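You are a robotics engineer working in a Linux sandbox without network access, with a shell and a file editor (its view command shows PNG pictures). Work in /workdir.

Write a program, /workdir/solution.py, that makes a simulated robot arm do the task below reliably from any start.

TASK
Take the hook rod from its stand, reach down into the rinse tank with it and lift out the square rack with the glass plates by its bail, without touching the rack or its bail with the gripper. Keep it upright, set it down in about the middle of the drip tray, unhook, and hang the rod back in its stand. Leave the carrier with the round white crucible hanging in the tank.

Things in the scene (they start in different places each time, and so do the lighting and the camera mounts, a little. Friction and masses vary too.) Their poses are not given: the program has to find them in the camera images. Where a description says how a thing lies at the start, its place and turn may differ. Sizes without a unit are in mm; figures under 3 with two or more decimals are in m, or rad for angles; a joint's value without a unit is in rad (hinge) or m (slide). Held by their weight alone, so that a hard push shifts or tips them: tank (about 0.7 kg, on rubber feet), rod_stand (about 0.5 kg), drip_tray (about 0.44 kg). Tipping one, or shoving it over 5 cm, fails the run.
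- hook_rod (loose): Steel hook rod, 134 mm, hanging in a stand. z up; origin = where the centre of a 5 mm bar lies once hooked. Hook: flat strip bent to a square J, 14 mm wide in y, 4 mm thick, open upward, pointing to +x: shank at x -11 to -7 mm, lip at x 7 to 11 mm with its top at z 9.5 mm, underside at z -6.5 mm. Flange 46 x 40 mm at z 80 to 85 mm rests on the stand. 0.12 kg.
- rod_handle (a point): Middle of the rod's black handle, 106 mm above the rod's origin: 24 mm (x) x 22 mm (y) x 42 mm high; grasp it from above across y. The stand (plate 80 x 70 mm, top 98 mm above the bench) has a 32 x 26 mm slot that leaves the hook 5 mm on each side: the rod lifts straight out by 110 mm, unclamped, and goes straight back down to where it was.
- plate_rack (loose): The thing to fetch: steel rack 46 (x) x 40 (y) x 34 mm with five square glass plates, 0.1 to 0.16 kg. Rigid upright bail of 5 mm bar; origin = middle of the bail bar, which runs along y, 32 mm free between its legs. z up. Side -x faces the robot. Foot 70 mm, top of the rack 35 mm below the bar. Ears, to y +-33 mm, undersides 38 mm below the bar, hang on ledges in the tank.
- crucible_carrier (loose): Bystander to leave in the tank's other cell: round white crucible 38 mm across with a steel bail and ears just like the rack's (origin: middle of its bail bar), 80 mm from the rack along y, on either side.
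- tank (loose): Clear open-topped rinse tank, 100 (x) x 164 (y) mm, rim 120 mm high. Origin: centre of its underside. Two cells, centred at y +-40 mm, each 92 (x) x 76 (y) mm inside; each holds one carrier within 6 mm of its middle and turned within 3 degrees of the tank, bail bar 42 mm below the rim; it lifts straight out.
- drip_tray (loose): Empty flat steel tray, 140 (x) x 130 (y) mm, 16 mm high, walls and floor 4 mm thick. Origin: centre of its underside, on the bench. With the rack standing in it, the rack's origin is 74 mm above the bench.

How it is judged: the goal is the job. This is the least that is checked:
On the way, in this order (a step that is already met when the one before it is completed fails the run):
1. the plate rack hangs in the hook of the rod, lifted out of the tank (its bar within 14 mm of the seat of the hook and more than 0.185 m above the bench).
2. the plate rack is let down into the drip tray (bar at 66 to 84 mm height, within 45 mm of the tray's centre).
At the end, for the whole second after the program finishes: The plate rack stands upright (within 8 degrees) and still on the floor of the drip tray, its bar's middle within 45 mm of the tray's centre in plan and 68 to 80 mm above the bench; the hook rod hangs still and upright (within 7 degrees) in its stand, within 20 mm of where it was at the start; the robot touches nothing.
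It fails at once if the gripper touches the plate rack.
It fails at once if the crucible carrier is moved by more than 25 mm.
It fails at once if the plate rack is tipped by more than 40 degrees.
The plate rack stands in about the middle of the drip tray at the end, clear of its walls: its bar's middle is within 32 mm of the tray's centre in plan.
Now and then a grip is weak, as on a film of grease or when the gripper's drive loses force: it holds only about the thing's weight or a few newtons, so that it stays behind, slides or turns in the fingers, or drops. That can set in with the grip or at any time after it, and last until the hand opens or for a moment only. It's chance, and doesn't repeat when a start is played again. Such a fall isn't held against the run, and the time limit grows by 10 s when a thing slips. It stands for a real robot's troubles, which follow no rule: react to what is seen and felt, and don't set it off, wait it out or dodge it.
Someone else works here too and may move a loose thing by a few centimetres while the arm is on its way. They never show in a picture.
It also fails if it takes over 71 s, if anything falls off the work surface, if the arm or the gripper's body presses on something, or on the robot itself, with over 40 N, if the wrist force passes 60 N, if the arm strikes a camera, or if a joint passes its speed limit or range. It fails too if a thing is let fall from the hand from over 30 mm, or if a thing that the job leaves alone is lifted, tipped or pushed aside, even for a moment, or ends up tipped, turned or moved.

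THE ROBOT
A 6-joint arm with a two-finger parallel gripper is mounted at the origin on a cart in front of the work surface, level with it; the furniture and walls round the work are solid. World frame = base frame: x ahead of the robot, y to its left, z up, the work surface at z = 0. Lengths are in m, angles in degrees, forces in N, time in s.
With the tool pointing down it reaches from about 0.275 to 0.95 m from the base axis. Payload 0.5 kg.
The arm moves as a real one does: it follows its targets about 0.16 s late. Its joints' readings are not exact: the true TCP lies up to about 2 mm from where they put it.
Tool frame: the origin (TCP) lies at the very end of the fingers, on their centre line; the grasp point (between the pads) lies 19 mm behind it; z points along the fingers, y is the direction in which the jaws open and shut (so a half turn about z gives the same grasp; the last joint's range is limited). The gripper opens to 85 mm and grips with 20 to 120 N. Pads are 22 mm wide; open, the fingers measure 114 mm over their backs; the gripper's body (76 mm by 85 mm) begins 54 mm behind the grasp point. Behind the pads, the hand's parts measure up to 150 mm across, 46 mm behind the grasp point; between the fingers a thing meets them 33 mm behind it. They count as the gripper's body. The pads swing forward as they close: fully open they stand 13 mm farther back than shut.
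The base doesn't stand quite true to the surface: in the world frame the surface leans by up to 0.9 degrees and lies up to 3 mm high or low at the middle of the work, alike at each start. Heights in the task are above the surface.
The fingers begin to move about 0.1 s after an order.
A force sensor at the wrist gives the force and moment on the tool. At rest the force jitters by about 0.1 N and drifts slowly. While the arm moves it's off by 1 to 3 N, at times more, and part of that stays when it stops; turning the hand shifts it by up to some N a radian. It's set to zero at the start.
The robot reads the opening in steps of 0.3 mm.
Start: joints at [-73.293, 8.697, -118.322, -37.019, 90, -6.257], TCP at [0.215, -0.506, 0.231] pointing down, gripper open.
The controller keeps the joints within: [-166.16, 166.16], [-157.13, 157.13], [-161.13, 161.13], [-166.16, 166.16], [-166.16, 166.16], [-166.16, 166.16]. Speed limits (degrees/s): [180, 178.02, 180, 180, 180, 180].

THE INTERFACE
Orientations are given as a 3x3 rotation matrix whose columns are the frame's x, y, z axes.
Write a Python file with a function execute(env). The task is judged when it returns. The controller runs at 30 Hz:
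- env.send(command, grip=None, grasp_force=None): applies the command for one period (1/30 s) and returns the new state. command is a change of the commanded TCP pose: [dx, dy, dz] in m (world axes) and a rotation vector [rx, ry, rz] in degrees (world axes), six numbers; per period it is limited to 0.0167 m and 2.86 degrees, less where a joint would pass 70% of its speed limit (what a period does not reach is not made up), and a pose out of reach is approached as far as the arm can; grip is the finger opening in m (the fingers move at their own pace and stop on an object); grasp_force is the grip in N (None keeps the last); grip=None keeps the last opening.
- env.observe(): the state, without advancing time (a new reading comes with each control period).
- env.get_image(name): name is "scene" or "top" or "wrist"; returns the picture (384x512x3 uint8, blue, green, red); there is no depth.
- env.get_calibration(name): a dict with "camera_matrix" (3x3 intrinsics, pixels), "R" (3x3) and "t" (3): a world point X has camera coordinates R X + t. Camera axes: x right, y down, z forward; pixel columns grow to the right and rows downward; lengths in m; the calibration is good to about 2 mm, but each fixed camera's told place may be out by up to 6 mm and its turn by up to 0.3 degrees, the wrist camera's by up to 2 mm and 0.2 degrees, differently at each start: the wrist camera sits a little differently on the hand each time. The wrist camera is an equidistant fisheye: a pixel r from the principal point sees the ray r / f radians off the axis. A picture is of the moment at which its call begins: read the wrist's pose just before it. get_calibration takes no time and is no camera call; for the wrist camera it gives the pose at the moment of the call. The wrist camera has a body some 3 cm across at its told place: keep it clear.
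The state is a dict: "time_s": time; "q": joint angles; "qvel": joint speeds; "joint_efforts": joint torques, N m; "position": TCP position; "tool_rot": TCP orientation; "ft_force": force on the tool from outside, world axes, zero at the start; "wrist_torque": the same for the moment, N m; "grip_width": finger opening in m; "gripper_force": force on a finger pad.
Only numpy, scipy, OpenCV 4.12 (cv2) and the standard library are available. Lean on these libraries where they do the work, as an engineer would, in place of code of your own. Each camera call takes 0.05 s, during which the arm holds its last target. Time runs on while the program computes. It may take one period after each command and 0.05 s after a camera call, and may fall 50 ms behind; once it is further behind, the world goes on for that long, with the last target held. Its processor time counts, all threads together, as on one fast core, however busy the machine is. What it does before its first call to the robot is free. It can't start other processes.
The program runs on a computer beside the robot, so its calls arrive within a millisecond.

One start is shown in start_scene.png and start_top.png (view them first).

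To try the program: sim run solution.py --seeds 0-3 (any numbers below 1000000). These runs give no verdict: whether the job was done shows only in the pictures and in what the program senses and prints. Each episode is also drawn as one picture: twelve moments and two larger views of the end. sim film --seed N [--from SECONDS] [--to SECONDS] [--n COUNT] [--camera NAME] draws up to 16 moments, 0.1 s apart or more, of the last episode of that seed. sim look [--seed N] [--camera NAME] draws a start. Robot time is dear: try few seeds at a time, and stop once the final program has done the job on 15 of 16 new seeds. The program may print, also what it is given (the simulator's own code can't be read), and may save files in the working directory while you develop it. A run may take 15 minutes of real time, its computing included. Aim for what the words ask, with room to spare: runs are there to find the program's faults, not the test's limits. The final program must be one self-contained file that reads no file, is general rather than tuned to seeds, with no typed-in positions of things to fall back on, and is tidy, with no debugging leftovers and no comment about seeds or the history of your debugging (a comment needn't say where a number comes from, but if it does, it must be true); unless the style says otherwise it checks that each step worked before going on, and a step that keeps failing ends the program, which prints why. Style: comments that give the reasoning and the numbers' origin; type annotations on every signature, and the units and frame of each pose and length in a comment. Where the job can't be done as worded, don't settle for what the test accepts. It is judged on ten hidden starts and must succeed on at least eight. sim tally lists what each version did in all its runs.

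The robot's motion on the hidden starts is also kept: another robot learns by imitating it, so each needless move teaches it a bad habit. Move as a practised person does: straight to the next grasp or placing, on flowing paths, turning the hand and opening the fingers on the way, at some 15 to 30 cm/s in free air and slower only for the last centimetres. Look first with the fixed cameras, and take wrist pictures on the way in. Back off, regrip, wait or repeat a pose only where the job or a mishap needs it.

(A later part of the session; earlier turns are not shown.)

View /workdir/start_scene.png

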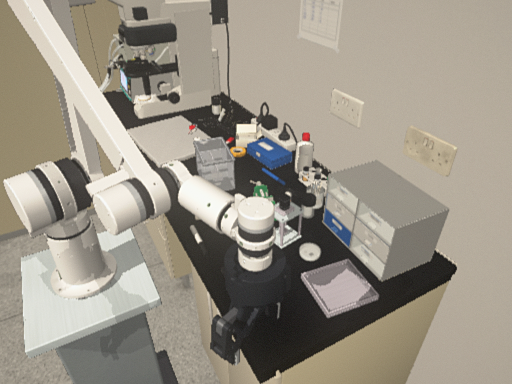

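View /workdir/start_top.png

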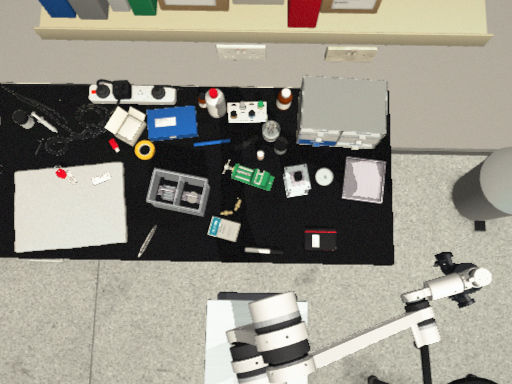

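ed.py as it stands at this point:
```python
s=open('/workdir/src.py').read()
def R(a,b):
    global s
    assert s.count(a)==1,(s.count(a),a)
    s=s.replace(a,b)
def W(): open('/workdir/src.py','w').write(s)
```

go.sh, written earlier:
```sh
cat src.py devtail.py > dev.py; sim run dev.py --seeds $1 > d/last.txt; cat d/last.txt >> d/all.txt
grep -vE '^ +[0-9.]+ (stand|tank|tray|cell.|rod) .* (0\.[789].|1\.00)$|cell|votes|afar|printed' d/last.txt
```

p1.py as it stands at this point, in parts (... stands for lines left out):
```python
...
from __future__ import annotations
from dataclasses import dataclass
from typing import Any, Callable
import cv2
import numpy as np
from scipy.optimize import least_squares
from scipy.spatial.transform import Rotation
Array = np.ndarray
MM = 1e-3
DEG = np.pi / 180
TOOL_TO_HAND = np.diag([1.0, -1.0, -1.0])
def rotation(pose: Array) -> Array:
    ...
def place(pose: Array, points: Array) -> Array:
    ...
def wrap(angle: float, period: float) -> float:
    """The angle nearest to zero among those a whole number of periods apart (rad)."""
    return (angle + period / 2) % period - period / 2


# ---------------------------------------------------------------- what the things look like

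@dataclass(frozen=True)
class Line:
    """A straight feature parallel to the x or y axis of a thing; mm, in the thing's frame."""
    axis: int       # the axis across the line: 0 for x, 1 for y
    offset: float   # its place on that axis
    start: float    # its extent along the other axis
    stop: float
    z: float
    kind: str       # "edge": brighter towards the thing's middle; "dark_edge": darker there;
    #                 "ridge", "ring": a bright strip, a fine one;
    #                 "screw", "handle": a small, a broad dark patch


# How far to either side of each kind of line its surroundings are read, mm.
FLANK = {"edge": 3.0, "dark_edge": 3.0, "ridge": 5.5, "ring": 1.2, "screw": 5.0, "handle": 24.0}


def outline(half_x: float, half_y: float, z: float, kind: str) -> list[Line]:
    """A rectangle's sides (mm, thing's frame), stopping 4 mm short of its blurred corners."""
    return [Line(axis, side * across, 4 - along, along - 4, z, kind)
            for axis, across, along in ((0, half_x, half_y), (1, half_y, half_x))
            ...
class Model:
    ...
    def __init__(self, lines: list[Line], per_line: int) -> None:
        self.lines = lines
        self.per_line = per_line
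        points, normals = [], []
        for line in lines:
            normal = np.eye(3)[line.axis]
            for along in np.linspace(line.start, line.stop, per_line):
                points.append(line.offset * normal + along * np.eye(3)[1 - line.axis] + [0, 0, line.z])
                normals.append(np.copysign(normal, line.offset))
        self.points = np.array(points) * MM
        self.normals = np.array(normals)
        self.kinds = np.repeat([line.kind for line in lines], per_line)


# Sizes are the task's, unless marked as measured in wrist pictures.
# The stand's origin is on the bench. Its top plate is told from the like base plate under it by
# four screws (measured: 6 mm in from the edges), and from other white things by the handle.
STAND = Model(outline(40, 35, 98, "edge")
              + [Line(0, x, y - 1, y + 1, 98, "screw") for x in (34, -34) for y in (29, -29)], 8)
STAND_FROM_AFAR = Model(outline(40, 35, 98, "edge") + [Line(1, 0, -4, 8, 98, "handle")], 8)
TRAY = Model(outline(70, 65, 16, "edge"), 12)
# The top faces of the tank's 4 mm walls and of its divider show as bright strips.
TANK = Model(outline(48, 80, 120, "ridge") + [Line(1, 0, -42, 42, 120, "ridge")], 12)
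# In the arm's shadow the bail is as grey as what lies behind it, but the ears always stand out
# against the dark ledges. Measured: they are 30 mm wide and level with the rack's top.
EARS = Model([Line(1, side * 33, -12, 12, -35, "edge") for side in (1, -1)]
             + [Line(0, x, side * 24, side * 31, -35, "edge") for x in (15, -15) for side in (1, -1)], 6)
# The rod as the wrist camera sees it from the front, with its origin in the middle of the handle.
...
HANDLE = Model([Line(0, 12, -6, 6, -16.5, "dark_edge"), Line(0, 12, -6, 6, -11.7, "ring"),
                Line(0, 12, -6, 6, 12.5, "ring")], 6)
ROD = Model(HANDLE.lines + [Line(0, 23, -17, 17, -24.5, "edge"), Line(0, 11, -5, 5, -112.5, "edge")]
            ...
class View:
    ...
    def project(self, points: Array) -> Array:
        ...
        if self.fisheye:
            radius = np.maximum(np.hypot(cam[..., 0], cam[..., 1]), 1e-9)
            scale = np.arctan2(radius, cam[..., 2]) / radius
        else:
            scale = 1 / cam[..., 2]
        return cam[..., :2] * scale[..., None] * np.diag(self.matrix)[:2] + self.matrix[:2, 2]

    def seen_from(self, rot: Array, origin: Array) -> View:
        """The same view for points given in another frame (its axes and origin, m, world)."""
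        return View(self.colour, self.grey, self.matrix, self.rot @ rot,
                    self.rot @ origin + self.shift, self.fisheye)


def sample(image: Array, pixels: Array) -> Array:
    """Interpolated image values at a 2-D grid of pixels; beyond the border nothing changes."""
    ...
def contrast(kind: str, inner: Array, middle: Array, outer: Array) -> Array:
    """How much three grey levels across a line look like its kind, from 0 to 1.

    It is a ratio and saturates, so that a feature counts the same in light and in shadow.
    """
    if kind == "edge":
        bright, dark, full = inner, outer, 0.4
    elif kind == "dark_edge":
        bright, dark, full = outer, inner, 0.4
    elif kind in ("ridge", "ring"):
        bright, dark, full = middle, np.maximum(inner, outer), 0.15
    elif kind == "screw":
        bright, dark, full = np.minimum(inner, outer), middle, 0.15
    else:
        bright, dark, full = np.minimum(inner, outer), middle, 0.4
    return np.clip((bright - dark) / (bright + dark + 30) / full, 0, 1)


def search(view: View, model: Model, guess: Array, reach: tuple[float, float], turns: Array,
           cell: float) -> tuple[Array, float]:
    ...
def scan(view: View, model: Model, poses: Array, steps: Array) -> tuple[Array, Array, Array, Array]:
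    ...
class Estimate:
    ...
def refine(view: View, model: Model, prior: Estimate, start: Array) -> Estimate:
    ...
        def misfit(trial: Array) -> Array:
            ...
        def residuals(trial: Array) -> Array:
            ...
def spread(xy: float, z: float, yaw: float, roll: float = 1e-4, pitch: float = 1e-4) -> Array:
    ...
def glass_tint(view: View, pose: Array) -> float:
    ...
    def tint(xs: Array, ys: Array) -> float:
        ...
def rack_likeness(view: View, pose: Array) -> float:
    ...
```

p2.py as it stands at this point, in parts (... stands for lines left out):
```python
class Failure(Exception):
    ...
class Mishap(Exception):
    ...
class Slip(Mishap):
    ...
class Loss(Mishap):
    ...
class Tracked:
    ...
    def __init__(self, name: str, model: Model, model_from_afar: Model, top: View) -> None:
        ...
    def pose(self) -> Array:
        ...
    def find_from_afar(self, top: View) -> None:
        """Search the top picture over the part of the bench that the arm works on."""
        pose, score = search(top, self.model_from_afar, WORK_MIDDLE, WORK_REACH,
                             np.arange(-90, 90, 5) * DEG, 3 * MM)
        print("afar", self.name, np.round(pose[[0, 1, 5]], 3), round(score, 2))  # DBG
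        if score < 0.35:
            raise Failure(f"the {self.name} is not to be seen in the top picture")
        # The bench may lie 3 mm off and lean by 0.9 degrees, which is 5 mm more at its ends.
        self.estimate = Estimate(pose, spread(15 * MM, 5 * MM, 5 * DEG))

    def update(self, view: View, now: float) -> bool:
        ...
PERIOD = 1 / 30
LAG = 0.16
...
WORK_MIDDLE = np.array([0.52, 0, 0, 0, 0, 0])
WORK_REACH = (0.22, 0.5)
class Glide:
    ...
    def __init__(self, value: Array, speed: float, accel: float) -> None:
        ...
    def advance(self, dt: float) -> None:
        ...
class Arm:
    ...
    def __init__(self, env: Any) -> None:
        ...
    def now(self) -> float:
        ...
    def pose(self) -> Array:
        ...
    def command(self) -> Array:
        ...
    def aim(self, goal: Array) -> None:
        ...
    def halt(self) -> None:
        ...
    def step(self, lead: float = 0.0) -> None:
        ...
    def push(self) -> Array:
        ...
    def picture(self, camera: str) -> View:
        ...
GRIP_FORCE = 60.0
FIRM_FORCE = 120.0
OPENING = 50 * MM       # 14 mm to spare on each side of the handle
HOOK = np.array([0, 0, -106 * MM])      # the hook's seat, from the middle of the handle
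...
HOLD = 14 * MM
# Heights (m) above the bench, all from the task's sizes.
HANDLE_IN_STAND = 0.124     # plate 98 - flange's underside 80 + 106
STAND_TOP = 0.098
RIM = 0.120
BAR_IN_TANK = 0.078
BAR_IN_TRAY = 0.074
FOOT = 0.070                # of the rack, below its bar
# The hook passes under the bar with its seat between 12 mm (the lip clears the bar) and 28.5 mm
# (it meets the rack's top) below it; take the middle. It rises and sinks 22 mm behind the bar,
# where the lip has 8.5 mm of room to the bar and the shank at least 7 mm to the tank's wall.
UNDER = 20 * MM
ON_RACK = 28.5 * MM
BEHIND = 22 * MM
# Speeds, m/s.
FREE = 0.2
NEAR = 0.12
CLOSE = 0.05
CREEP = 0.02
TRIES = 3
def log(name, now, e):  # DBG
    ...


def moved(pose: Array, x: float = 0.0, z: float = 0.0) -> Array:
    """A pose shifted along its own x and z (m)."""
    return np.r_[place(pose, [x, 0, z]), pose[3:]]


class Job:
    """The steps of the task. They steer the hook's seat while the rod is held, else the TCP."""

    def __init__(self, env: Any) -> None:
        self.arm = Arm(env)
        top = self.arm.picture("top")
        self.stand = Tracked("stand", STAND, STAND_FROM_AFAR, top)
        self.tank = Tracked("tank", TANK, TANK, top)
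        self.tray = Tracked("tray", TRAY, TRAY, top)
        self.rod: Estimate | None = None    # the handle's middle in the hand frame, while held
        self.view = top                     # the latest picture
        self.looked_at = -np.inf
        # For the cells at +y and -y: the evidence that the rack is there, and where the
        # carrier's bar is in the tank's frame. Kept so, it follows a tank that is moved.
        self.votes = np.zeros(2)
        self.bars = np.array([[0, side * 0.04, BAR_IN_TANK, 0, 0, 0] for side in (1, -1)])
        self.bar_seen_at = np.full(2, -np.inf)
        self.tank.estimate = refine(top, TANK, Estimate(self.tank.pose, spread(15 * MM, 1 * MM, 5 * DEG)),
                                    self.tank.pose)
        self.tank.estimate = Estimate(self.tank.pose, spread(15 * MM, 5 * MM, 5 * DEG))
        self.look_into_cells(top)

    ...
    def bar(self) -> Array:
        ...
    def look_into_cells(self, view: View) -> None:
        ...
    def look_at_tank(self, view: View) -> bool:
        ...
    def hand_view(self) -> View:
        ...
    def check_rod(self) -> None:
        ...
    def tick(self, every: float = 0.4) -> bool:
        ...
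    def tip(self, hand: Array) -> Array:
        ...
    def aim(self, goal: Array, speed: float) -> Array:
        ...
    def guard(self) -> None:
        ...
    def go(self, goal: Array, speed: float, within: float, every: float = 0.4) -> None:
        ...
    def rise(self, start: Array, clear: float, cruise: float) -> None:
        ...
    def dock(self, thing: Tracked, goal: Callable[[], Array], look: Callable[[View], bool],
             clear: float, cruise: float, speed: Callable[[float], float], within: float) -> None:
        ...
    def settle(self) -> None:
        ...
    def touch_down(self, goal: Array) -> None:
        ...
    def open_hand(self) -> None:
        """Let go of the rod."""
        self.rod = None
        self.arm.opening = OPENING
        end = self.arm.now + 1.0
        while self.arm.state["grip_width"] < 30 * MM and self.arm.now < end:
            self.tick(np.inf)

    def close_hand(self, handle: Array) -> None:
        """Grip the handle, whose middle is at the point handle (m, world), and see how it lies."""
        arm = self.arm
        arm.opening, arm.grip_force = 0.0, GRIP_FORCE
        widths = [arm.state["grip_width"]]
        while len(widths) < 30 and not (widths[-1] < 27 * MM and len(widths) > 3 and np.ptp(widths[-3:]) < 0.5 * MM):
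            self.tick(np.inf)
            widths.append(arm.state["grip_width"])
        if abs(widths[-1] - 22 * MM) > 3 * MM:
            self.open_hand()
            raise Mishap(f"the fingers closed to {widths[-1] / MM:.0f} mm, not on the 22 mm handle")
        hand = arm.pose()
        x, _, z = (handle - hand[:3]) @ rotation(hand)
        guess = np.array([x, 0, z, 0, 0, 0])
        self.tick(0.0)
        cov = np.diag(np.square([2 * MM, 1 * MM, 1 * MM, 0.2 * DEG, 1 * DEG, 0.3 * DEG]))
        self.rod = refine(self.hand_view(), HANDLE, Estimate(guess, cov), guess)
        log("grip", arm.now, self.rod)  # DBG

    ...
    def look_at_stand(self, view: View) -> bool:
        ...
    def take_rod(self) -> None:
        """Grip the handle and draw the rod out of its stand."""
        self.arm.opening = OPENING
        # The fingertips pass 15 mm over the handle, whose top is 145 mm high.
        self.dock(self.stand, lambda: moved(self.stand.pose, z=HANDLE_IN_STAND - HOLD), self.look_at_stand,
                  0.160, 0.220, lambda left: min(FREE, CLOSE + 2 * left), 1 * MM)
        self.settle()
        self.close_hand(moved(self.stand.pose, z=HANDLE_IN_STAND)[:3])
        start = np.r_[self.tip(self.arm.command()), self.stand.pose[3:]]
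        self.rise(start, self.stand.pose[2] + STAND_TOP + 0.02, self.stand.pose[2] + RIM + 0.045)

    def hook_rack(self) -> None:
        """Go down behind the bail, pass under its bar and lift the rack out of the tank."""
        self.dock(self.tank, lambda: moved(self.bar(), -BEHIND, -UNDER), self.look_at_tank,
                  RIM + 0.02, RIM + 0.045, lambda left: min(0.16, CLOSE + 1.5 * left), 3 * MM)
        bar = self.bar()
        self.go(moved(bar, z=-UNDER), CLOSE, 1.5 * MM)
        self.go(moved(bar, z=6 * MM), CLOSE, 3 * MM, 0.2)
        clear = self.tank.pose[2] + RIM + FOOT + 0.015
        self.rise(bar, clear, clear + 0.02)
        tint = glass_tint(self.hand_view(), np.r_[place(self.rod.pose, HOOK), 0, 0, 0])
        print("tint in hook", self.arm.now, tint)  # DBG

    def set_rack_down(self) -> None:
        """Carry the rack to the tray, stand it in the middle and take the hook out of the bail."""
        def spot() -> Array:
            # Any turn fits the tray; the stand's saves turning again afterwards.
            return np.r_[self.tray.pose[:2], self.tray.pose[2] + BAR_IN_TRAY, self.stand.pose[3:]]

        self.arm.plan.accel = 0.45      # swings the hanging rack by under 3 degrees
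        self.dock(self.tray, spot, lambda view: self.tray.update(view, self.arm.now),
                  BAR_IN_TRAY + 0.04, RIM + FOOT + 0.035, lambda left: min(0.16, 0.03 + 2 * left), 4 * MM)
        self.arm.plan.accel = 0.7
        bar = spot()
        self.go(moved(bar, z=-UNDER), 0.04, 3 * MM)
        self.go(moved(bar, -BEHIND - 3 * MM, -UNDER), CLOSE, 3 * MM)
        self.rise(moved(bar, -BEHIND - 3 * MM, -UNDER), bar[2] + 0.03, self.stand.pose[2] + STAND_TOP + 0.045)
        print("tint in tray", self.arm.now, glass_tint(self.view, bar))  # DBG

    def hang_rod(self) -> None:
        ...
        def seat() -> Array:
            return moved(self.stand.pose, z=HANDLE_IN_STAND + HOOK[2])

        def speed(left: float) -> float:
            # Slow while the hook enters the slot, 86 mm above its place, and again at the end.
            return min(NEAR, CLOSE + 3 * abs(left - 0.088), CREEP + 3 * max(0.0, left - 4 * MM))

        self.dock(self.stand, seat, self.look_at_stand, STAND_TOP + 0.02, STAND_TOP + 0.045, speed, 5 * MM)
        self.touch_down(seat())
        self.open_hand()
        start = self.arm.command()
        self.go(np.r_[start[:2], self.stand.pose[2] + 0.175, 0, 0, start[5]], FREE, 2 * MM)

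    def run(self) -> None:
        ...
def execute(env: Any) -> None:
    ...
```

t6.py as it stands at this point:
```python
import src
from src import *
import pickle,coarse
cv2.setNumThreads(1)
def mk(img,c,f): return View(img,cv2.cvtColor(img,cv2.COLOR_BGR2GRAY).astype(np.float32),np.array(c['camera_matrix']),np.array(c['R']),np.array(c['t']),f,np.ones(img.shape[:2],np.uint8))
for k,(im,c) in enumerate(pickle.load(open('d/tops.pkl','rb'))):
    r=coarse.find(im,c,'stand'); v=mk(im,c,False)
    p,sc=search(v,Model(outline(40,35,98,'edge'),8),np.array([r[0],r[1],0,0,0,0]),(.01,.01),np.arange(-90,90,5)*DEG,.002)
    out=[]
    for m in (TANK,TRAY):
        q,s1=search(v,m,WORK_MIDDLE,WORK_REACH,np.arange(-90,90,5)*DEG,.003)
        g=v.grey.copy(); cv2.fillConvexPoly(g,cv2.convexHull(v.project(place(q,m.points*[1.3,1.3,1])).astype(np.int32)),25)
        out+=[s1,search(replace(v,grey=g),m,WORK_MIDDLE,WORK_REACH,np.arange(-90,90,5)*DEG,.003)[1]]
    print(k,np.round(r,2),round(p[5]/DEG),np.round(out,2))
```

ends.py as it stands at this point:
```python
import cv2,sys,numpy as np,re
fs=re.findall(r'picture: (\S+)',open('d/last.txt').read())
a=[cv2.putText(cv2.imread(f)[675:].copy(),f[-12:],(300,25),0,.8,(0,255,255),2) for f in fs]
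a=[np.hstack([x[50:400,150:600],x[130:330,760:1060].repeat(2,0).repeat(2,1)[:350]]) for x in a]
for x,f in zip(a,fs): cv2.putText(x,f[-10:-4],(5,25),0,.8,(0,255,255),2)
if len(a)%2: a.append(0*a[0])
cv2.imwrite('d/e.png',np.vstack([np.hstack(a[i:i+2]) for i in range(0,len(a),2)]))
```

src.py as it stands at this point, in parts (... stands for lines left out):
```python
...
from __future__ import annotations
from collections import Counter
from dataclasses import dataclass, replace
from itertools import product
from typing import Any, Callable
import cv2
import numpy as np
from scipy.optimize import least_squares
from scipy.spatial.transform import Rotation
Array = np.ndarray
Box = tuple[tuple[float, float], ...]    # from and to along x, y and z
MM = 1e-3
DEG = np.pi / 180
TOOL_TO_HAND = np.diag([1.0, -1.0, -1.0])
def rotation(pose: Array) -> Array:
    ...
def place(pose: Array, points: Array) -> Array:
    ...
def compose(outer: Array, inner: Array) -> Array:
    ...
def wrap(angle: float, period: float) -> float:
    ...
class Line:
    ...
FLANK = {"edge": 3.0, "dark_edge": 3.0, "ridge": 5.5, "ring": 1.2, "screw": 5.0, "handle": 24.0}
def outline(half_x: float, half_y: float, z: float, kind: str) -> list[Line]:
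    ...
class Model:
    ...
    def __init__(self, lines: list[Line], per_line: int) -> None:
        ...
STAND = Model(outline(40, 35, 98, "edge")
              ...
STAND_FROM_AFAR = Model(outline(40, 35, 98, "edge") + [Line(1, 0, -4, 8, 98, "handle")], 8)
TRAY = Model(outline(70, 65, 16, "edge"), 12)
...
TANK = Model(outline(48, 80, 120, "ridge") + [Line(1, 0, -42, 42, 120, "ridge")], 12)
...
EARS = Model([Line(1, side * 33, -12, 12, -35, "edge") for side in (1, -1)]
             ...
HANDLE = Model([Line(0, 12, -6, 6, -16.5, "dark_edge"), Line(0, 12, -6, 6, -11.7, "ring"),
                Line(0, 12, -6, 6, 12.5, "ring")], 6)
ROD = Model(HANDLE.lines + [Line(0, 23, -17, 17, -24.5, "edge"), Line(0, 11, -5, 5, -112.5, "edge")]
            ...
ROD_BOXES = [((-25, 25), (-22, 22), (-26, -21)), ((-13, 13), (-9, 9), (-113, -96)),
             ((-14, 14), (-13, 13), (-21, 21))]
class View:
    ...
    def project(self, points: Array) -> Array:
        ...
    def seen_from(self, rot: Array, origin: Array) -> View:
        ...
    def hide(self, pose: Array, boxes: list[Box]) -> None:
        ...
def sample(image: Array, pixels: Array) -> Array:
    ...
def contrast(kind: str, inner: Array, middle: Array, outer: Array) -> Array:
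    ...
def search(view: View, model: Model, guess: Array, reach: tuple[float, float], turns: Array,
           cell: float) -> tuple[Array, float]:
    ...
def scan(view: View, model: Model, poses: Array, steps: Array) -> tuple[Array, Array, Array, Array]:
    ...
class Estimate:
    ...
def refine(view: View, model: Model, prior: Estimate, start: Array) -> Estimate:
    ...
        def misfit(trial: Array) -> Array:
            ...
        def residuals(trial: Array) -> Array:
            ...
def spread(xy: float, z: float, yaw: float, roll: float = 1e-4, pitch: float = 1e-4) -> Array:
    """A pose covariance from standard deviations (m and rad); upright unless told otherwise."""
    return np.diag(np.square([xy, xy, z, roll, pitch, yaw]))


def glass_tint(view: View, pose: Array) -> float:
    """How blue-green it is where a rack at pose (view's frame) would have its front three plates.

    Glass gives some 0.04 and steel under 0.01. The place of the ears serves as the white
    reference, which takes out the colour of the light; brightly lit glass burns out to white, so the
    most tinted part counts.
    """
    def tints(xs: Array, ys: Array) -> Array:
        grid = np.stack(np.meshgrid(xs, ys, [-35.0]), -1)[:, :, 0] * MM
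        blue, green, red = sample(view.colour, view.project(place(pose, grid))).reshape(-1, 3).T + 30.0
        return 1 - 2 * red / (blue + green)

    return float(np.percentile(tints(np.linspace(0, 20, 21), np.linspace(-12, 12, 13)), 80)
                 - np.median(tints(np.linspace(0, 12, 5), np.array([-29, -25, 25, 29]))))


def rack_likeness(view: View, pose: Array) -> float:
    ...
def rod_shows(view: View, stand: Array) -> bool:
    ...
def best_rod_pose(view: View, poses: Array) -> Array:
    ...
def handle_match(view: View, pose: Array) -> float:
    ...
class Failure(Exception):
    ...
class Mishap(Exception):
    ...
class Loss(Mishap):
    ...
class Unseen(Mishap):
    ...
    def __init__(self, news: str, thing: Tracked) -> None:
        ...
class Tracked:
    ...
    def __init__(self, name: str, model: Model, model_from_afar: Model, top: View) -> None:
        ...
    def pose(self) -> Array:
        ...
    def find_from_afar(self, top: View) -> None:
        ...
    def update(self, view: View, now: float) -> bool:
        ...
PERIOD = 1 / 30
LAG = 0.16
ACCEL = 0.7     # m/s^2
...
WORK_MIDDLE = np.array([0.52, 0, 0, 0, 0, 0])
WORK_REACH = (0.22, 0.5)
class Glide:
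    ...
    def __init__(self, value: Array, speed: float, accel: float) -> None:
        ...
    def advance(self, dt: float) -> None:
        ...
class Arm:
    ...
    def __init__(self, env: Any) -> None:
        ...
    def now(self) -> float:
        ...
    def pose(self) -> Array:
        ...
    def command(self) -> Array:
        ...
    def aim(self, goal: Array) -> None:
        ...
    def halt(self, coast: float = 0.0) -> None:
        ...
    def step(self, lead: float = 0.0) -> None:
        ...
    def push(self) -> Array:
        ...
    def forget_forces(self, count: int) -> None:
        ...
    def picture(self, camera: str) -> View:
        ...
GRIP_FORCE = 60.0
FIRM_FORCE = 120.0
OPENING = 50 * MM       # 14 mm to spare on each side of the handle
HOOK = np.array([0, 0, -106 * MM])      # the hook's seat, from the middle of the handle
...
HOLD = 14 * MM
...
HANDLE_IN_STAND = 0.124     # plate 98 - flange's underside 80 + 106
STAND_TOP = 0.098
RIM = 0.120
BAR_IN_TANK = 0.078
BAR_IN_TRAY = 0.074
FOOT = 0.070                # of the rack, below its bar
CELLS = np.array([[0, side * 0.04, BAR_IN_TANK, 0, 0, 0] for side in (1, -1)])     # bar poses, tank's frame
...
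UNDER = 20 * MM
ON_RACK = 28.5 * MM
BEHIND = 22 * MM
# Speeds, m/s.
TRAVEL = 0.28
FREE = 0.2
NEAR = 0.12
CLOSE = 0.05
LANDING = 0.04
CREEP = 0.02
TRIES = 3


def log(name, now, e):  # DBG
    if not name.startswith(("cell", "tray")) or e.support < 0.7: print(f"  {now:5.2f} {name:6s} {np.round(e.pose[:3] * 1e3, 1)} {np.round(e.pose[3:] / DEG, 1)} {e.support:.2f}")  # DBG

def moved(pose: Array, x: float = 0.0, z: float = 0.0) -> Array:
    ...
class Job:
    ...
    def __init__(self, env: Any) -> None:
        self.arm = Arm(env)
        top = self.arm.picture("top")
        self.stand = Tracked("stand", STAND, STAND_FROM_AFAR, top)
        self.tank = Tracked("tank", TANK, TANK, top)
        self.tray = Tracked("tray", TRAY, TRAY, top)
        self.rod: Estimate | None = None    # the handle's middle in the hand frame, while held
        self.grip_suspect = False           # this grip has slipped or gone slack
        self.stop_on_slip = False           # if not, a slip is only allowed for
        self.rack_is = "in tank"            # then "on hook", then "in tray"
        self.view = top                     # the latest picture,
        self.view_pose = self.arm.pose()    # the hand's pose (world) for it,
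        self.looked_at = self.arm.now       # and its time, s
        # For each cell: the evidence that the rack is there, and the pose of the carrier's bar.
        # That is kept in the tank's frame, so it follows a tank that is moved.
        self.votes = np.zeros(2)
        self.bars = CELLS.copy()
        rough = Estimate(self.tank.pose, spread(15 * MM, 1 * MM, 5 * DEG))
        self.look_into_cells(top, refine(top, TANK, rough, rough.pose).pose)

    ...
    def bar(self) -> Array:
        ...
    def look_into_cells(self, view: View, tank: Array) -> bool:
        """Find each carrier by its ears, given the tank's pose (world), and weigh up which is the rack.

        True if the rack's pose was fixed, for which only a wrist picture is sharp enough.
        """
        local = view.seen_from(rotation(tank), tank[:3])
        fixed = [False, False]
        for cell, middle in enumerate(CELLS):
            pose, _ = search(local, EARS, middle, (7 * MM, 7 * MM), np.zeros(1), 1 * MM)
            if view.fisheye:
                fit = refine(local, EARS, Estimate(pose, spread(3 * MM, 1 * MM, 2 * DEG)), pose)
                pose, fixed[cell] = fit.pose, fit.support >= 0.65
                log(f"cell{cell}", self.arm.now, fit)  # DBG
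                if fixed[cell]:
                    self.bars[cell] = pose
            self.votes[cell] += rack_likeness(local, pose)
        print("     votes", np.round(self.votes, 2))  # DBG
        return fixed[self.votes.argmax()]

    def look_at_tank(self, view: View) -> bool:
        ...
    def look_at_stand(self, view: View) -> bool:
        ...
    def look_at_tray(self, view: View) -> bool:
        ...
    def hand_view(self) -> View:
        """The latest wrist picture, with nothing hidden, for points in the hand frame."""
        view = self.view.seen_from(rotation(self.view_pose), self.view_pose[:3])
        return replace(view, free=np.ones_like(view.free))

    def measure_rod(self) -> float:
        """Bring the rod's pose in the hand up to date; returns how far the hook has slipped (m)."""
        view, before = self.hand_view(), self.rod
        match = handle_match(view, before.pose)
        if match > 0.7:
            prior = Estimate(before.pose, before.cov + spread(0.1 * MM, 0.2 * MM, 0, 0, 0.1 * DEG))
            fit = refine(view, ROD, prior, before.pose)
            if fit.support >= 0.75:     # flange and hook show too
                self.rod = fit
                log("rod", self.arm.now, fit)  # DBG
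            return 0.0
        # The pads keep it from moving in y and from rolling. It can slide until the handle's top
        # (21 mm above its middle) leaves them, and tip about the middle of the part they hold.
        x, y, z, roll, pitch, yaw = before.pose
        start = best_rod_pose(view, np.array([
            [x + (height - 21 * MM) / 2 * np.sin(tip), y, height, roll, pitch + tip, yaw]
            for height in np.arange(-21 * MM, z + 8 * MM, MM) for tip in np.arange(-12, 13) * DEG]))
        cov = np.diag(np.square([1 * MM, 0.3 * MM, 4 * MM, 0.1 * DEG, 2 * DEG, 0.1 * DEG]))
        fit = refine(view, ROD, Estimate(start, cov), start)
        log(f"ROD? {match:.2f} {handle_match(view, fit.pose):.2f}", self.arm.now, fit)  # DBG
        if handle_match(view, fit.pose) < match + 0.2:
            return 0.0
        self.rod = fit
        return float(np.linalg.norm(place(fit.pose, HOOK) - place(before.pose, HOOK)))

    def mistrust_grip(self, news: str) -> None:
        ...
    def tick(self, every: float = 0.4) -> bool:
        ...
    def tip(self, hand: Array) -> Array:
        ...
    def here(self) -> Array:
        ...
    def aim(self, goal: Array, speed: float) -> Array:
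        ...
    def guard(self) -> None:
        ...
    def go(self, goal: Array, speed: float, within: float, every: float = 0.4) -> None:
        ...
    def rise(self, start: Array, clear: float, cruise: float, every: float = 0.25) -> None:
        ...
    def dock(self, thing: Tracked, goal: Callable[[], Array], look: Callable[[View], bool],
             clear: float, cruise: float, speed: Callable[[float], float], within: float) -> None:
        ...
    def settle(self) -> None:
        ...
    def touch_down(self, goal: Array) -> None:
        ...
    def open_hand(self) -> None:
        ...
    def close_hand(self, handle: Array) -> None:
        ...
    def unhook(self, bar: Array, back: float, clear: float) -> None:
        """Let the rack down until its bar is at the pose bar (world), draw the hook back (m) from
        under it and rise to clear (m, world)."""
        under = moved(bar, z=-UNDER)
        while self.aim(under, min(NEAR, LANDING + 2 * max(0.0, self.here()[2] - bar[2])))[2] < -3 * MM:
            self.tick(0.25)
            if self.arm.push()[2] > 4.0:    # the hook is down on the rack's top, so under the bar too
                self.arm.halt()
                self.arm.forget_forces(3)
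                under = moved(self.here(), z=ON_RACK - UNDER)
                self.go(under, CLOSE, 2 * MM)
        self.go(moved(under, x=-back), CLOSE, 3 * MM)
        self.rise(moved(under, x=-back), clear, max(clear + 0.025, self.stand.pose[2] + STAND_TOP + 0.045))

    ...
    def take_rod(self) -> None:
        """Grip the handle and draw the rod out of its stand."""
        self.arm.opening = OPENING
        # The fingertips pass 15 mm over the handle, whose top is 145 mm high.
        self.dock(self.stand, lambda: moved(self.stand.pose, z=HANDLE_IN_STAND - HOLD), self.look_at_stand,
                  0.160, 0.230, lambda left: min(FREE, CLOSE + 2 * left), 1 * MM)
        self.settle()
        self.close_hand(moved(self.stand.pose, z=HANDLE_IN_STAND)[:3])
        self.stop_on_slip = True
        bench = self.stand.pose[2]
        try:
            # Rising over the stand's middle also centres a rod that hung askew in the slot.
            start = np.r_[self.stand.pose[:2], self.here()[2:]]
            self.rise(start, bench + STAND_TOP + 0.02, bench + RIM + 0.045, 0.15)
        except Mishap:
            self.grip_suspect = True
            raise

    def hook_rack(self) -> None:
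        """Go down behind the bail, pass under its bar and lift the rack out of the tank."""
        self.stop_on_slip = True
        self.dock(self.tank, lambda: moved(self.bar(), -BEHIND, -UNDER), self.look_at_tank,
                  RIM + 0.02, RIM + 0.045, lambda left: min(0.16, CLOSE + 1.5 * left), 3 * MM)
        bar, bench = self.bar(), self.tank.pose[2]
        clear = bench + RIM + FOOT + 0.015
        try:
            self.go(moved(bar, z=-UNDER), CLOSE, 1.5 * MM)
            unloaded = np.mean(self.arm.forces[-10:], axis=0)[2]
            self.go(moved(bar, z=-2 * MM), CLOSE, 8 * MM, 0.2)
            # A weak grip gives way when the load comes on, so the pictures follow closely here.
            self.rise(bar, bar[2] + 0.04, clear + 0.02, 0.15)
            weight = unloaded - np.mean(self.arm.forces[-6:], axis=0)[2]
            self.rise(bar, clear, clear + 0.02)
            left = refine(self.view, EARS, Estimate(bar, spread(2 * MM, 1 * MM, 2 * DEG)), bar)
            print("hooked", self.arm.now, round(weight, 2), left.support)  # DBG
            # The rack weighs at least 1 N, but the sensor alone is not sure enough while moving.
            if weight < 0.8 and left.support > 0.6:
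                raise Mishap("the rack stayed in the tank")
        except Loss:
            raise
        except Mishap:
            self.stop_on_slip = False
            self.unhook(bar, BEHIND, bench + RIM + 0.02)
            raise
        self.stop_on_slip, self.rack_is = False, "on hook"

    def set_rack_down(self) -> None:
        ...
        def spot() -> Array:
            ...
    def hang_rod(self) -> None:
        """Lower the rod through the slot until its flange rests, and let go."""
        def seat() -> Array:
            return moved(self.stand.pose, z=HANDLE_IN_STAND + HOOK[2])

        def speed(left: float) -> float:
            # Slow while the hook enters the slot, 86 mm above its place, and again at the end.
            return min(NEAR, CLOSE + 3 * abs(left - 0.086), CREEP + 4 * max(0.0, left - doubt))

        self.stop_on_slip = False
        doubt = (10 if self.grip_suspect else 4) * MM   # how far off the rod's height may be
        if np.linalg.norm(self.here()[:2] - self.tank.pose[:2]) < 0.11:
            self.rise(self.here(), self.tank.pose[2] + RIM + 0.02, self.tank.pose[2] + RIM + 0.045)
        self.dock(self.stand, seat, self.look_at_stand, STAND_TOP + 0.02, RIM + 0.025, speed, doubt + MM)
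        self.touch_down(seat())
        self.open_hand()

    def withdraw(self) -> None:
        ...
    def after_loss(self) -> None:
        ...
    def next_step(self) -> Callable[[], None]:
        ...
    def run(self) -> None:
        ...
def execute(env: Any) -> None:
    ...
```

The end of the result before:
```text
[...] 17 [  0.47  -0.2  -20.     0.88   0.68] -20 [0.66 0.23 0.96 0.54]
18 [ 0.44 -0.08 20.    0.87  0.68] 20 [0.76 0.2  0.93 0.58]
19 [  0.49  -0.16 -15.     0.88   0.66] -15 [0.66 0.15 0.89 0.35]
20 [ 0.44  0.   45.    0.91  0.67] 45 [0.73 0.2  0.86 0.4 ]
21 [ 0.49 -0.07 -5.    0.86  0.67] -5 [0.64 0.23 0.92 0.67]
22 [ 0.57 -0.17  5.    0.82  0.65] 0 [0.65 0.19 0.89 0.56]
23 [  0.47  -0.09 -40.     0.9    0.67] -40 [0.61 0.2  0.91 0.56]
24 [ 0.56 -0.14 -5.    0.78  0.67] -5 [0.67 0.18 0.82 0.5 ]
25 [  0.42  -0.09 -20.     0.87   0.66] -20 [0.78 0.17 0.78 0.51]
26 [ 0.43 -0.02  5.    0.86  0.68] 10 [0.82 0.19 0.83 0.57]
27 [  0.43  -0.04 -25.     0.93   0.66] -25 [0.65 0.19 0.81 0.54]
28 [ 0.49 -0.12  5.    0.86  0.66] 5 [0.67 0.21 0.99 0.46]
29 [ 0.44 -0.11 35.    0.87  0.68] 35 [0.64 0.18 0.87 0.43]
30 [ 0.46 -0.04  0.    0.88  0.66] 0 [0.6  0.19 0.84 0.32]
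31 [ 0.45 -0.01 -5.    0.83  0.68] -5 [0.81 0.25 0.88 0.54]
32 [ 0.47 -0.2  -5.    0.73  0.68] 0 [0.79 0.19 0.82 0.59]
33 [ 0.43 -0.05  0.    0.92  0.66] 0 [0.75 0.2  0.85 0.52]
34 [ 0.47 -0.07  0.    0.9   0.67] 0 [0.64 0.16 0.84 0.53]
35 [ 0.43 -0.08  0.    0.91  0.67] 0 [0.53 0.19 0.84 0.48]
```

```bash
cd /workdir; python3 - <<'E'
from ed import *
R('''    elif kind == "screw":''','''    elif kind == "face":
        # The black bench stays under grey level 60 even in glare; steel in shadow is over 110.
        return np.clip((middle - 60) / 90, 0, 1)
    elif kind == "screw":''')
R('"handle": 24.0}','"handle": 24.0,\n         "face": 0.0}')
a=s.index('    kind: str       #'); b=s.index('\n\n\n',a)
R(s[a:b],'''    kind: str       # "edge": brighter towards the thing's middle; "dark_edge": darker there;
    #                 "ridge", "ring": a bright strip, a very fine one; "face": plain bright steel;
    #                 "screw", "handle": a small dark patch, a broad one''')
R('''STAND_FROM_AFAR = Model(outline(40, 35, 98, "edge") + [Line(1, 0, -4, 8, 98, "handle")], 8)
TRAY = Model(outline(70, 65, 16, "edge"), 12)
''','''STAND_FROM_AFAR = Model(outline(40, 35, 98, "edge") + outline(33, 28, 98, "face")
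                        + [Line(axis, 0, -5, 5, 98, "handle") for axis in (0, 1)], 8)
TRAY = Model(outline(70, 65, 16, "edge"), 12)
TRAY_FROM_AFAR = Model(TRAY.lines + outline(45, 40, 16, "face"), 12)
''')
R('Tracked("tray", TRAY, TRAY, top)','Tracked("tray", TRAY, TRAY_FROM_AFAR, top)')
W()
E
cat > t6.py <<'E'
from src import *
import pickle,coarse,time
cv2.setNumThreads(1)
def mk(img,c,f): return View(img,cv2.cvtColor(img,cv2.COLOR_BGR2GRAY).astype(np.float32),np.array(c['camera_matrix']),np.array(c['R']),np.array(c['t']),f,np.ones(img.shape[:2],np.uint8))
for k,(im,c) in enumerate(pickle.load(open('d/tops.pkl','rb'))):
    r=coarse.find(im,c,'stand'); v=mk(im,c,False); out=[]; t=0
    for m in (TRAY_FROM_AFAR,STAND_FROM_AFAR):
        t-=time.time();q,s1=search(v,m,WORK_MIDDLE,WORK_REACH,np.arange(-90,90,5)*DEG,.003);t+=time.time()
        g=v.grey.copy(); cv2.fillConvexPoly(g,cv2.convexHull(v.project(place(q,m.points*[1.3,1.3,1])).astype(np.int32)),25)
        out+=[s1,search(replace(v,grey=g),m,WORK_MIDDLE,WORK_REACH,np.arange(-90,90,5)*DEG,.003)[1]]
    print(k,np.round(out,2),np.round((q[:2]-r[:2])*1e3),round(q[5]/DEG-r[2]),round(t,2))
E
python3 t6.py
```

```text
0 [1.   0.57 0.93 0.69] [2. 1.] 0 0.47
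1 [0.94 0.64 0.92 0.66] [-0. -2.] 0 0.48
2 [0.93 0.55 0.93 0.72] [ 0. -1.] 0 0.48
3 [0.97 0.57 0.84 0.64] [ 1. -1.] 0 0.48
4 [0.88 0.53 0.8  0.71] [ 2. -1.] 0 0.47
5 [0.96 0.55 0.92 0.58] [ 2. -0.] 0 0.46
6 [0.98 0.61 0.95 0.66] [-1. -0.] 5 0.45
7 [0.99 0.57 0.9  0.67] [1. 2.] 0 0.48
8 [0.85 0.59 0.88 0.72] [-1.  1.] 0 0.48
9 [0.92 0.59 0.93 0.61] [ 0. -3.] 0 0.47
10 [0.97 0.57 0.83 0.69] [1. 1.] 0 0.46
11 [0.98 0.59 0.9  0.65] [1. 3.] 0 0.48
12 [0.9  0.51 0.9  0.6 ] [-1. -1.] 0 0.51
13 [0.91 0.52 0.89 0.61] [1. 0.] 0 0.5
14 [0.96 0.52 0.79 0.72] [3. 1.] 0 0.48
15 [0.89 0.51 0.85 0.69] [-0.  3.] -5 0.5
16 [1.   0.57 0.89 0.71] [ 1. -1.] -5 0.48
17 [1.   0.62 0.9  0.71] [ 1. -1.] -5 0.48
18 [0.98 0.59 0.81 0.7 ] [-0. -2.] 0 0.46
19 [0.96 0.48 0.91 0.59] [-0.  1.] 0 0.5
20 [0.94 0.59 0.84 0.62] [2. 3.] -5 0.5
21 [0.97 0.57 0.9  0.67] [2. 2.] 0 0.49
22 [0.96 0.59 0.79 0.66] [-1.  3.] -5 0.48
23 [0.97 0.56 0.94 0.68] [ 0. -0.] 0 0.48
24 [0.92 0.57 0.82 0.7 ] [-1.  2.] 0 0.48
25 [0.9  0.48 0.84 0.65] [-0. -1.] 0 0.5
26 [0.92 0.61 0.81 0.65] [1. 1.] 0 0.48
27 [0.92 0.54 0.91 0.7 ] [2. 1.] 0 0.49
28 [1.01 0.58 0.87 0.64] [-0.  3.] 0 0.47
29 [0.94 0.52 0.78 0.65] [2. 0.] -5 0.44
30 [0.93 0.5  0.87 0.56] [ 2. -0.] 0 0.43
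31 [0.95 0.59 0.81 0.71] [1. 0.] 0 0.43
32 [0.92 0.57 0.81 0.69] [ 2. -3.] 5 0.43
33 [0.93 0.56 0.95 0.69] [-1. -0.] 0 0.43
34 [0.93 0.52 0.91 0.66] [ 2. -0.] 0 0.43
35 [0.93 0.53 0.94 0.69] [ 2. -0.] 0 0.44
```

```bash
cd /workdir; cat > t7.py <<'E'
from src import *
import pickle,glob,re
def mk(img,c,f): return View(img,cv2.cvtColor(img,cv2.COLOR_BGR2GRAY).astype(np.float32),np.array(c['camera_matrix']),np.array(c['R']),np.array(c['t']),f,np.ones(img.shape[:2],np.uint8))
ims=[]
for blk in re.split(r'\n(?=seed \d+: ran)',open('d/last.txt').read()):
    r=pickle.load(open(re.search(r'saved (\S+)',blk)[1],'rb')); T=float(re.search(r'tint in tray (\S+)',blk)[1]); T0=float(re.search(r'set_rack_down (\S+)',blk)[1])
    S=[s for *_,s in r['steps'] if T0+1<s['time_s']<T]; s=[s for s in S if s['position'][2]<.162][0]
    yaw=np.arctan2(s['tool_rot'][1,0],s['tool_rot'][0,0]); bar=np.r_[s['position'][:2],.072,0,0,yaw]
    o=[]
    for n,s,c,im in r['pics'][1:]:
        if T-1.3<s['time_s']<T+.6:
            o.append(round(glass_tint(mk(im,c,True),bar)*1e3))
            if s['time_s']<=T: last=im
    neg=[round(glass_tint(mk(im,c,True),bar)*1e3) for n,s,c,im in r['pics'][1:] if 1.5<s['time_s']<3 and n=='wrist']
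    st=r['steps'][-1][2]['position']
    cl=min(s['position'][2]-.093-.07-.098 for s in S if np.linalg.norm(s['position'][:2]-st[:2])<.09) if any(np.linalg.norm(s['position'][:2]-st[:2])<.09 for s in S) else 9
    print(blk[:8],o,neg,'clear',round(cl,3),round(np.linalg.norm(bar[:2]-st[:2]),3)); ims.append(cv2.resize(last[100:240,220:360],None,fx=3,fy=3))
cv2.imwrite('d/m.png',np.vstack([np.hstack(ims[:4]),np.hstack(ims[4:])]))
E
python3 t7.py
```

View /workdir/d/m.png

```text
seed 10: [14, 18, 16, 16, 15, 14] [0, 2, 3, 2, 2] clear 0.061 0.182
seed 11: [45, 48, 50, 47, 47, 50] [2, 2, 5, 2] clear 0.06 0.152
seed 12: [24, 29, 24, 23, 20, 22] [1, 2, 2, 2, 2] clear 0.058 0.202
seed 13: [40, 33, 32, 28, 26] [2, 1, 0, 0, 0] clear 0.062 0.259
seed 14: [19, 17, 17, 22, 11] [2, 2, 0, 0, 2] clear 0.061 0.288
seed 15: [30, 29, 20, 20, 11, 5] [0, 4, 3, 0, 0] clear 0.059 0.271
seed 16: [20, 19, 18, 17, 14, 11] [0, 2, 0, 2, 2] clear 0.062 0.167
seed 17: [30, 30, 30, 28, 25, 31] [2, 2, 1, 2, 0] clear 0.059 0.27
```

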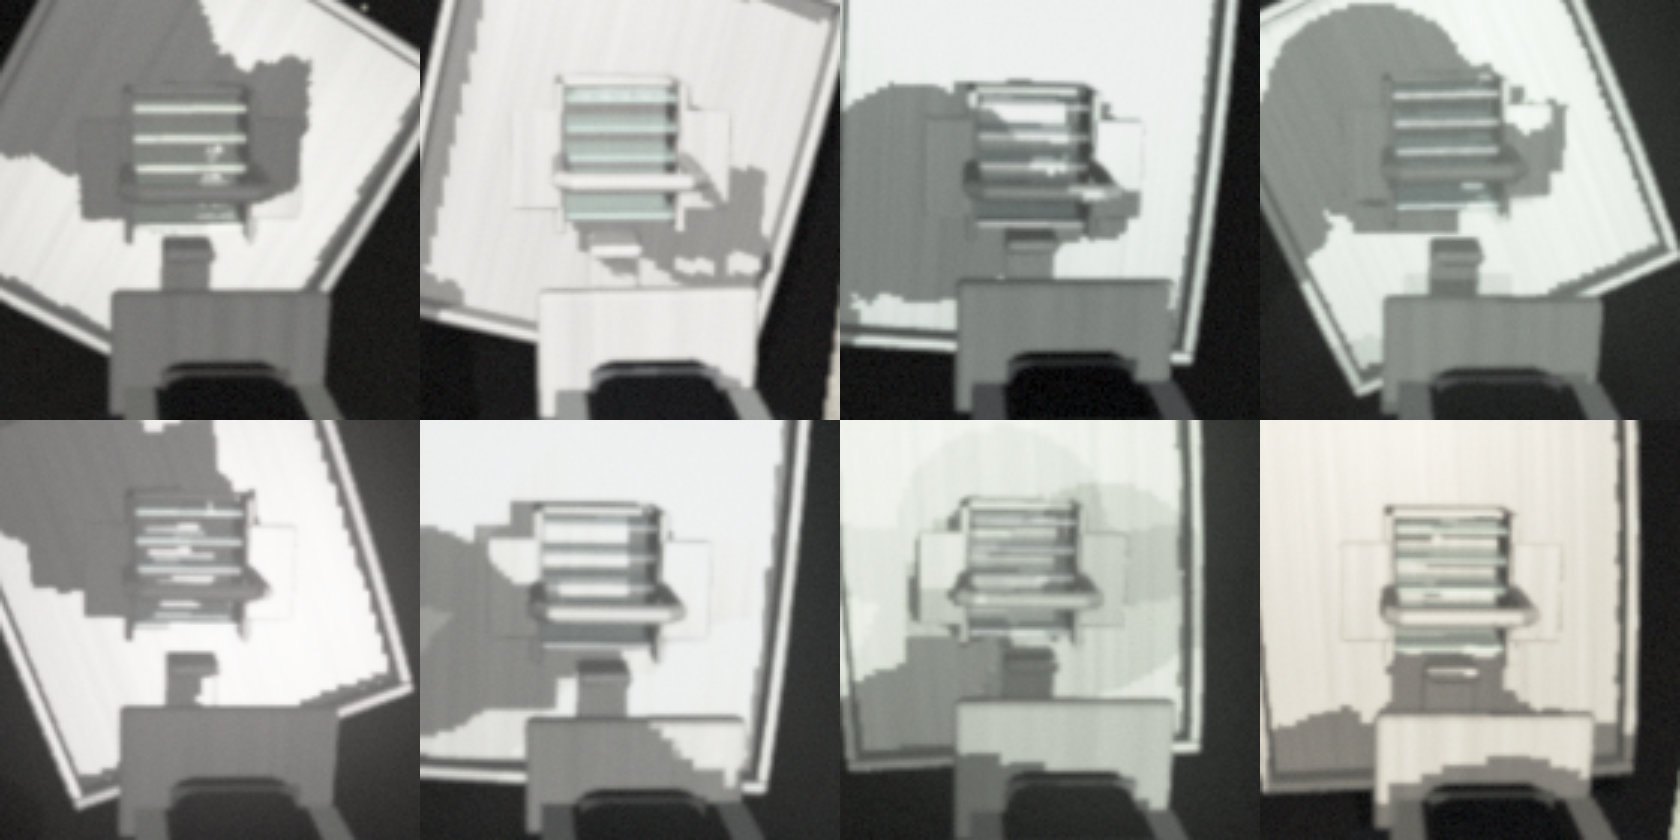

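```bash
cd /workdir; python3 - <<'E'
from ed import *
R('''        pose, score = search(top, self.model_from_afar, WORK_MIDDLE, WORK_REACH,
                             np.arange(-90, 90, 5) * DEG, 3 * MM)
''','''        # A cell of 3 mm is about one of its pixels. All three things look the same after a half
        # turn; of the two poses, the one with +x away from the robot is taken.
        pose, score = search(replace(top, grey=top.grey * top.free), self.model_from_afar,
                             WORK_MIDDLE, WORK_REACH, np.arange(-90, 90, 5) * DEG, 3 * MM)
''')
R('''        self.stand = Tracked("stand", STAND, STAND_FROM_AFAR, top)
        self.tank = Tracked("tank", TANK, TANK, top)
''','''        self.tank = Tracked("tank", TANK, TANK, top)
        # From afar a cell with its carrier looks much like the stand, so the tank is blanked out.
        top.hide(self.tank.pose, [((-50, 50), (-82, 82), (120, 120))])
        self.stand = Tracked("stand", STAND, STAND_FROM_AFAR, top)
''')
R("self.look_into_cells(top, refine(top, TANK, rough, rough.pose).pose)","self.look_into_cells(top, refine(top.unhidden(), TANK, rough, rough.pose).pose)")
R('''    def hide(''','''    def unhidden(self) -> View:
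        """The same view with nothing marked as hidden."""
        return replace(self, free=np.ones_like(self.free))

    def hide(''')
R('''        view = self.view.seen_from(rotation(self.view_pose), self.view_pose[:3])
        return replace(view, free=np.ones_like(view.free))
''','''        return self.view.seen_from(self.view_pose).unhidden()
''')
R('''    def seen_from(self, rot: Array, origin: Array) -> View:
        """The same view for points given in another frame (its axes and origin, m, world)."""
        return replace(self, rot=self.rot @ rot, shift=self.rot @ origin + self.shift)''','''    def seen_from(self, pose: Array) -> View:
        """The same view for points given in the frame that has this pose (world)."""
        return replace(self, rot=self.rot @ rotation(pose), shift=self.rot @ pose[:3] + self.shift)''')
R("view.seen_from(rotation(tank), tank[:3])","view.seen_from(tank)")
R("if match > 0.7:","if match > 0.75 * self.handle_level:")
R('''        log("grip"''','''        self.handle_level = handle_match(view, self.rod.pose)
        log("grip"''')
R('''        self.grip_suspect = False           #''','''        self.handle_level = 1.0             # how well the handle showed when it was gripped
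        self.grip_suspect = False           #''')
R("< 0.012:","< 0.008:")
R("Glass gives some 0.04 and steel under 0.01.","Measured in the tray: 0.013 or more with the rack, 0.005 or less without.")
R('''        self.arm.opening = OPENING
        # The fingertips pass 15 mm over the handle, whose top is 145 mm high.
        self.dock(self.stand, lambda: moved(self.stand.pose, z=HANDLE_IN_STAND - HOLD), self.look_at_stand,
                  0.160, 0.230, lambda left: min(FREE, CLOSE + 2 * left), 1 * MM)
''','''        def grasp() -> Array:
            return moved(self.stand.pose, z=HANDLE_IN_STAND - HOLD)

        self.arm.opening = OPENING
        # The hand stays as high as it starts, then the fingertips pass 15 mm over the handle's top.
        self.dock(self.stand, grasp, self.look_at_stand, HANDLE_IN_STAND + 0.036, 0.230, easing, 1 * MM)
''')
R('''        self.stop_on_slip = True
        self.dock(self.tank, lambda: moved(self.bar(), -BEHIND, -UNDER), self.look_at_tank,
                  RIM + 0.02, RIM + 0.045, lambda left: min(0.16, CLOSE + 1.5 * left), 3 * MM)
''','''        def behind_bail() -> Array:
            return moved(self.bar(), -BEHIND, -UNDER)

        self.stop_on_slip = True
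        self.dock(self.tank, behind_bail, self.look_at_tank, RIM + CLEAR, RIM + CRUISE, easing, 3 * MM)
''')
R('''RIM + FOOT + 0.035,
                  lambda left: min(0.16, LANDING + 2 * left), 10 * MM)''','''RIM + FOOT + 0.035, easing, 10 * MM)''')
R("min(NEAR, LANDING + 2 * max(0.0, self.here()[2] - bar[2]))","easing(self.here()[2] - bar[2])")
R('''class Job:''','''def easing(left: float) -> float:
    """Speed (m/s) of a descent with left (m) to go: 16 cm/s, easing to 4 cm/s over the last 6 cm."""
    return float(np.clip(0.04 + 2 * left, 0.04, 0.16))


class Job:''')
R("LANDING = 0.04\n","")
R("# The hook passes under","# The hook's seat passes things 20 mm above them (its underside 13 mm) and travels 45 mm above.\nCLEAR = 0.020\nCRUISE = 0.045\n# The hook passes under")
import ed
ed.s=ed.s.replace("RIM + 0.02,","RIM + CLEAR,").replace("RIM + 0.02)","RIM + CLEAR)").replace("STAND_TOP + 0.02,","STAND_TOP + CLEAR,").replace("+ 0.045","+ CRUISE").replace("RIM + 0.025, speed","STAND_TOP + CRUISE, speed")
W()
E
printf '7.2 2 0.0222\n' > d/inj.txt; sh go.sh 5; printf '1.5 2 0.0222\n13.0 2 0.0222\n' > d/inj.txt; sh go.sh 6;  printf '0.8 4 0.024\n' > d/inj.txt; sh go.sh 11; rm d/inj.txt
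```

```text
seed 5: ran (20.87 s, 0.59 s of it while the program computed)
  peaks (forces smoothed over 0.04 s; joint_speed as a share of its limit): {'wrist_N': 5.8, 'joint_speed': 0.24}
    == take_rod 0.0
       4.33 grip   [-1.4  0.  12.9] [-0.  -0.5 -0. ] 1.00
    == hook_rack 5.275
    hooked 10.0083 1.68 0.4444444444444444
    == set_rack_down 10.0083
    inject 11.425 0.021356 59.2
    inject 11.4583 0.021356 59.2
    11.6 s: the grip went slack.
      11.66 ROD? 0.12 1.00 [-2.8 -0.4 -1.6] [-0.1  1.  -0. ] 0.52
    11.7 s: the rod slipped in the fingers by 13 mm.
    tint in tray 15.3083 0.04155417187835264
    == hang_rod 15.3083
    touch 18.725 [ 0.00031736 -0.00017706  0.00099361] [ 0.          0.00184981 -0.01836663]
    == withdraw 18.925
    rod shows True
    Done: the rack stands in the tray and the rod hangs in its stand.
    saved /workdir/d/r25684_2155_423.pkl
seed 5 drawn, picture: /workdir/pics/film_51_5.png
1 run
seed 6: ran (27.42 s, 0.63 s of it while the program computed)
  peaks (forces smoothed over 0.04 s; joint_speed as a share of its limit): {'wrist_N': 7.21, 'joint_speed': 0.22}
    == take_rod 0.0
       4.33 grip   [-1.6  0.  12.8] [-0.  -0.5 -0. ] 0.83
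    == hook_rack 5.2833
    inject 5.7333 0.021356 60.0
    inject 5.7667 0.021356 60.0
       6.25 ROD? 0.29 0.94 [-1.9 -0.5  2.1] [-0.1 -0.7 -0. ] 0.83
    6.7 s: the rod slipped in the fingers by 11 mm.
    == hang_rod 6.7
    touch 9.85 [ 0.00025864 -0.00052873  0.00092521] [-0.27456298  0.25539835 -0.04416489]
    == take_rod 10.05
      10.95 grip   [-0.9  0.  13. ] [ 0.  -0.7  0. ] 0.78
    == hook_rack 11.9
    hooked 16.9333 1.7 0.35294117647058826
    == set_rack_down 16.9333
    inject 17.2833 0.021356 59.4
    inject 17.3167 0.021356 59.4
    17.4 s: the grip went slack.
      17.78 ROD? 0.12 0.91 [-1.6  0.1 -0.2] [-0.   0.8  0. ] 0.63
    17.8 s: the rod slipped in the fingers by 14 mm.
    tint in tray 22.15 0.023784072033882785
    == hang_rod 22.15
    touch 25.2667 [ 0.00025762 -0.00029703  0.00057535] [-0.10923014  0.17697364  0.13400099]
    == withdraw 25.4667
    rod shows True
    Done: the rack stands in the tray and the rod hangs in its stand.
    saved /workdir/d/r25756_2178_524.pkl
seed 6 drawn, picture: /workdir/pics/film_52_6.png
1 run
seed 11: ran (23.72 s, 0.64 s of it while the program computed)
  peaks (forces smoothed over 0.04 s; joint_speed as a share of its limit): {'wrist_N': 5.33, 'joint_speed': 0.23}
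    == take_rod 0.0
       4.04 grip   [-1.5  0.  12.9] [-0.  -0.8 -0. ] 1.00
    inject 4.775 0.021356 59.5
    inject 4.8583 0.021356 59.5
    inject 4.8917 0.022761 0.0
    inject 4.925 0.023885 0.0
       5.03 ROD? 0.01 0.22 [-1.3  0.  18.7] [  0.  -11.5  -0. ] 0.11
    5.0 s: the rod slipped in the fingers by 21 mm.
    5.0 s: the grip went slack.
    == hang_rod 5.025
    5.1 s: the rod slid out of the fingers.
    == take_rod 5.5083
       7.11 grip   [ 5.5  0.  12.8] [ 0.  -0.5  0.1] 0.94
    == hook_rack 8.0583
    hooked 13.4083 1.8 0.20588235294117646
    == set_rack_down 13.4083
    tint in tray 18.7917 0.04709692898272555
    == hang_rod 18.7917
    touch 21.5083 [ 0.00064399 -0.00012564  0.00091544] [ 0.14065082 -0.18257213 -0.19966243]
    == withdraw 21.7083
    rod shows True
    Done: the rack stands in the tray and the rod hangs in its stand.
    saved /workdir/d/r25834_2201_507.pkl
seed 11 drawn, picture: /workdir/pics/film_53_11.png
1 run
```

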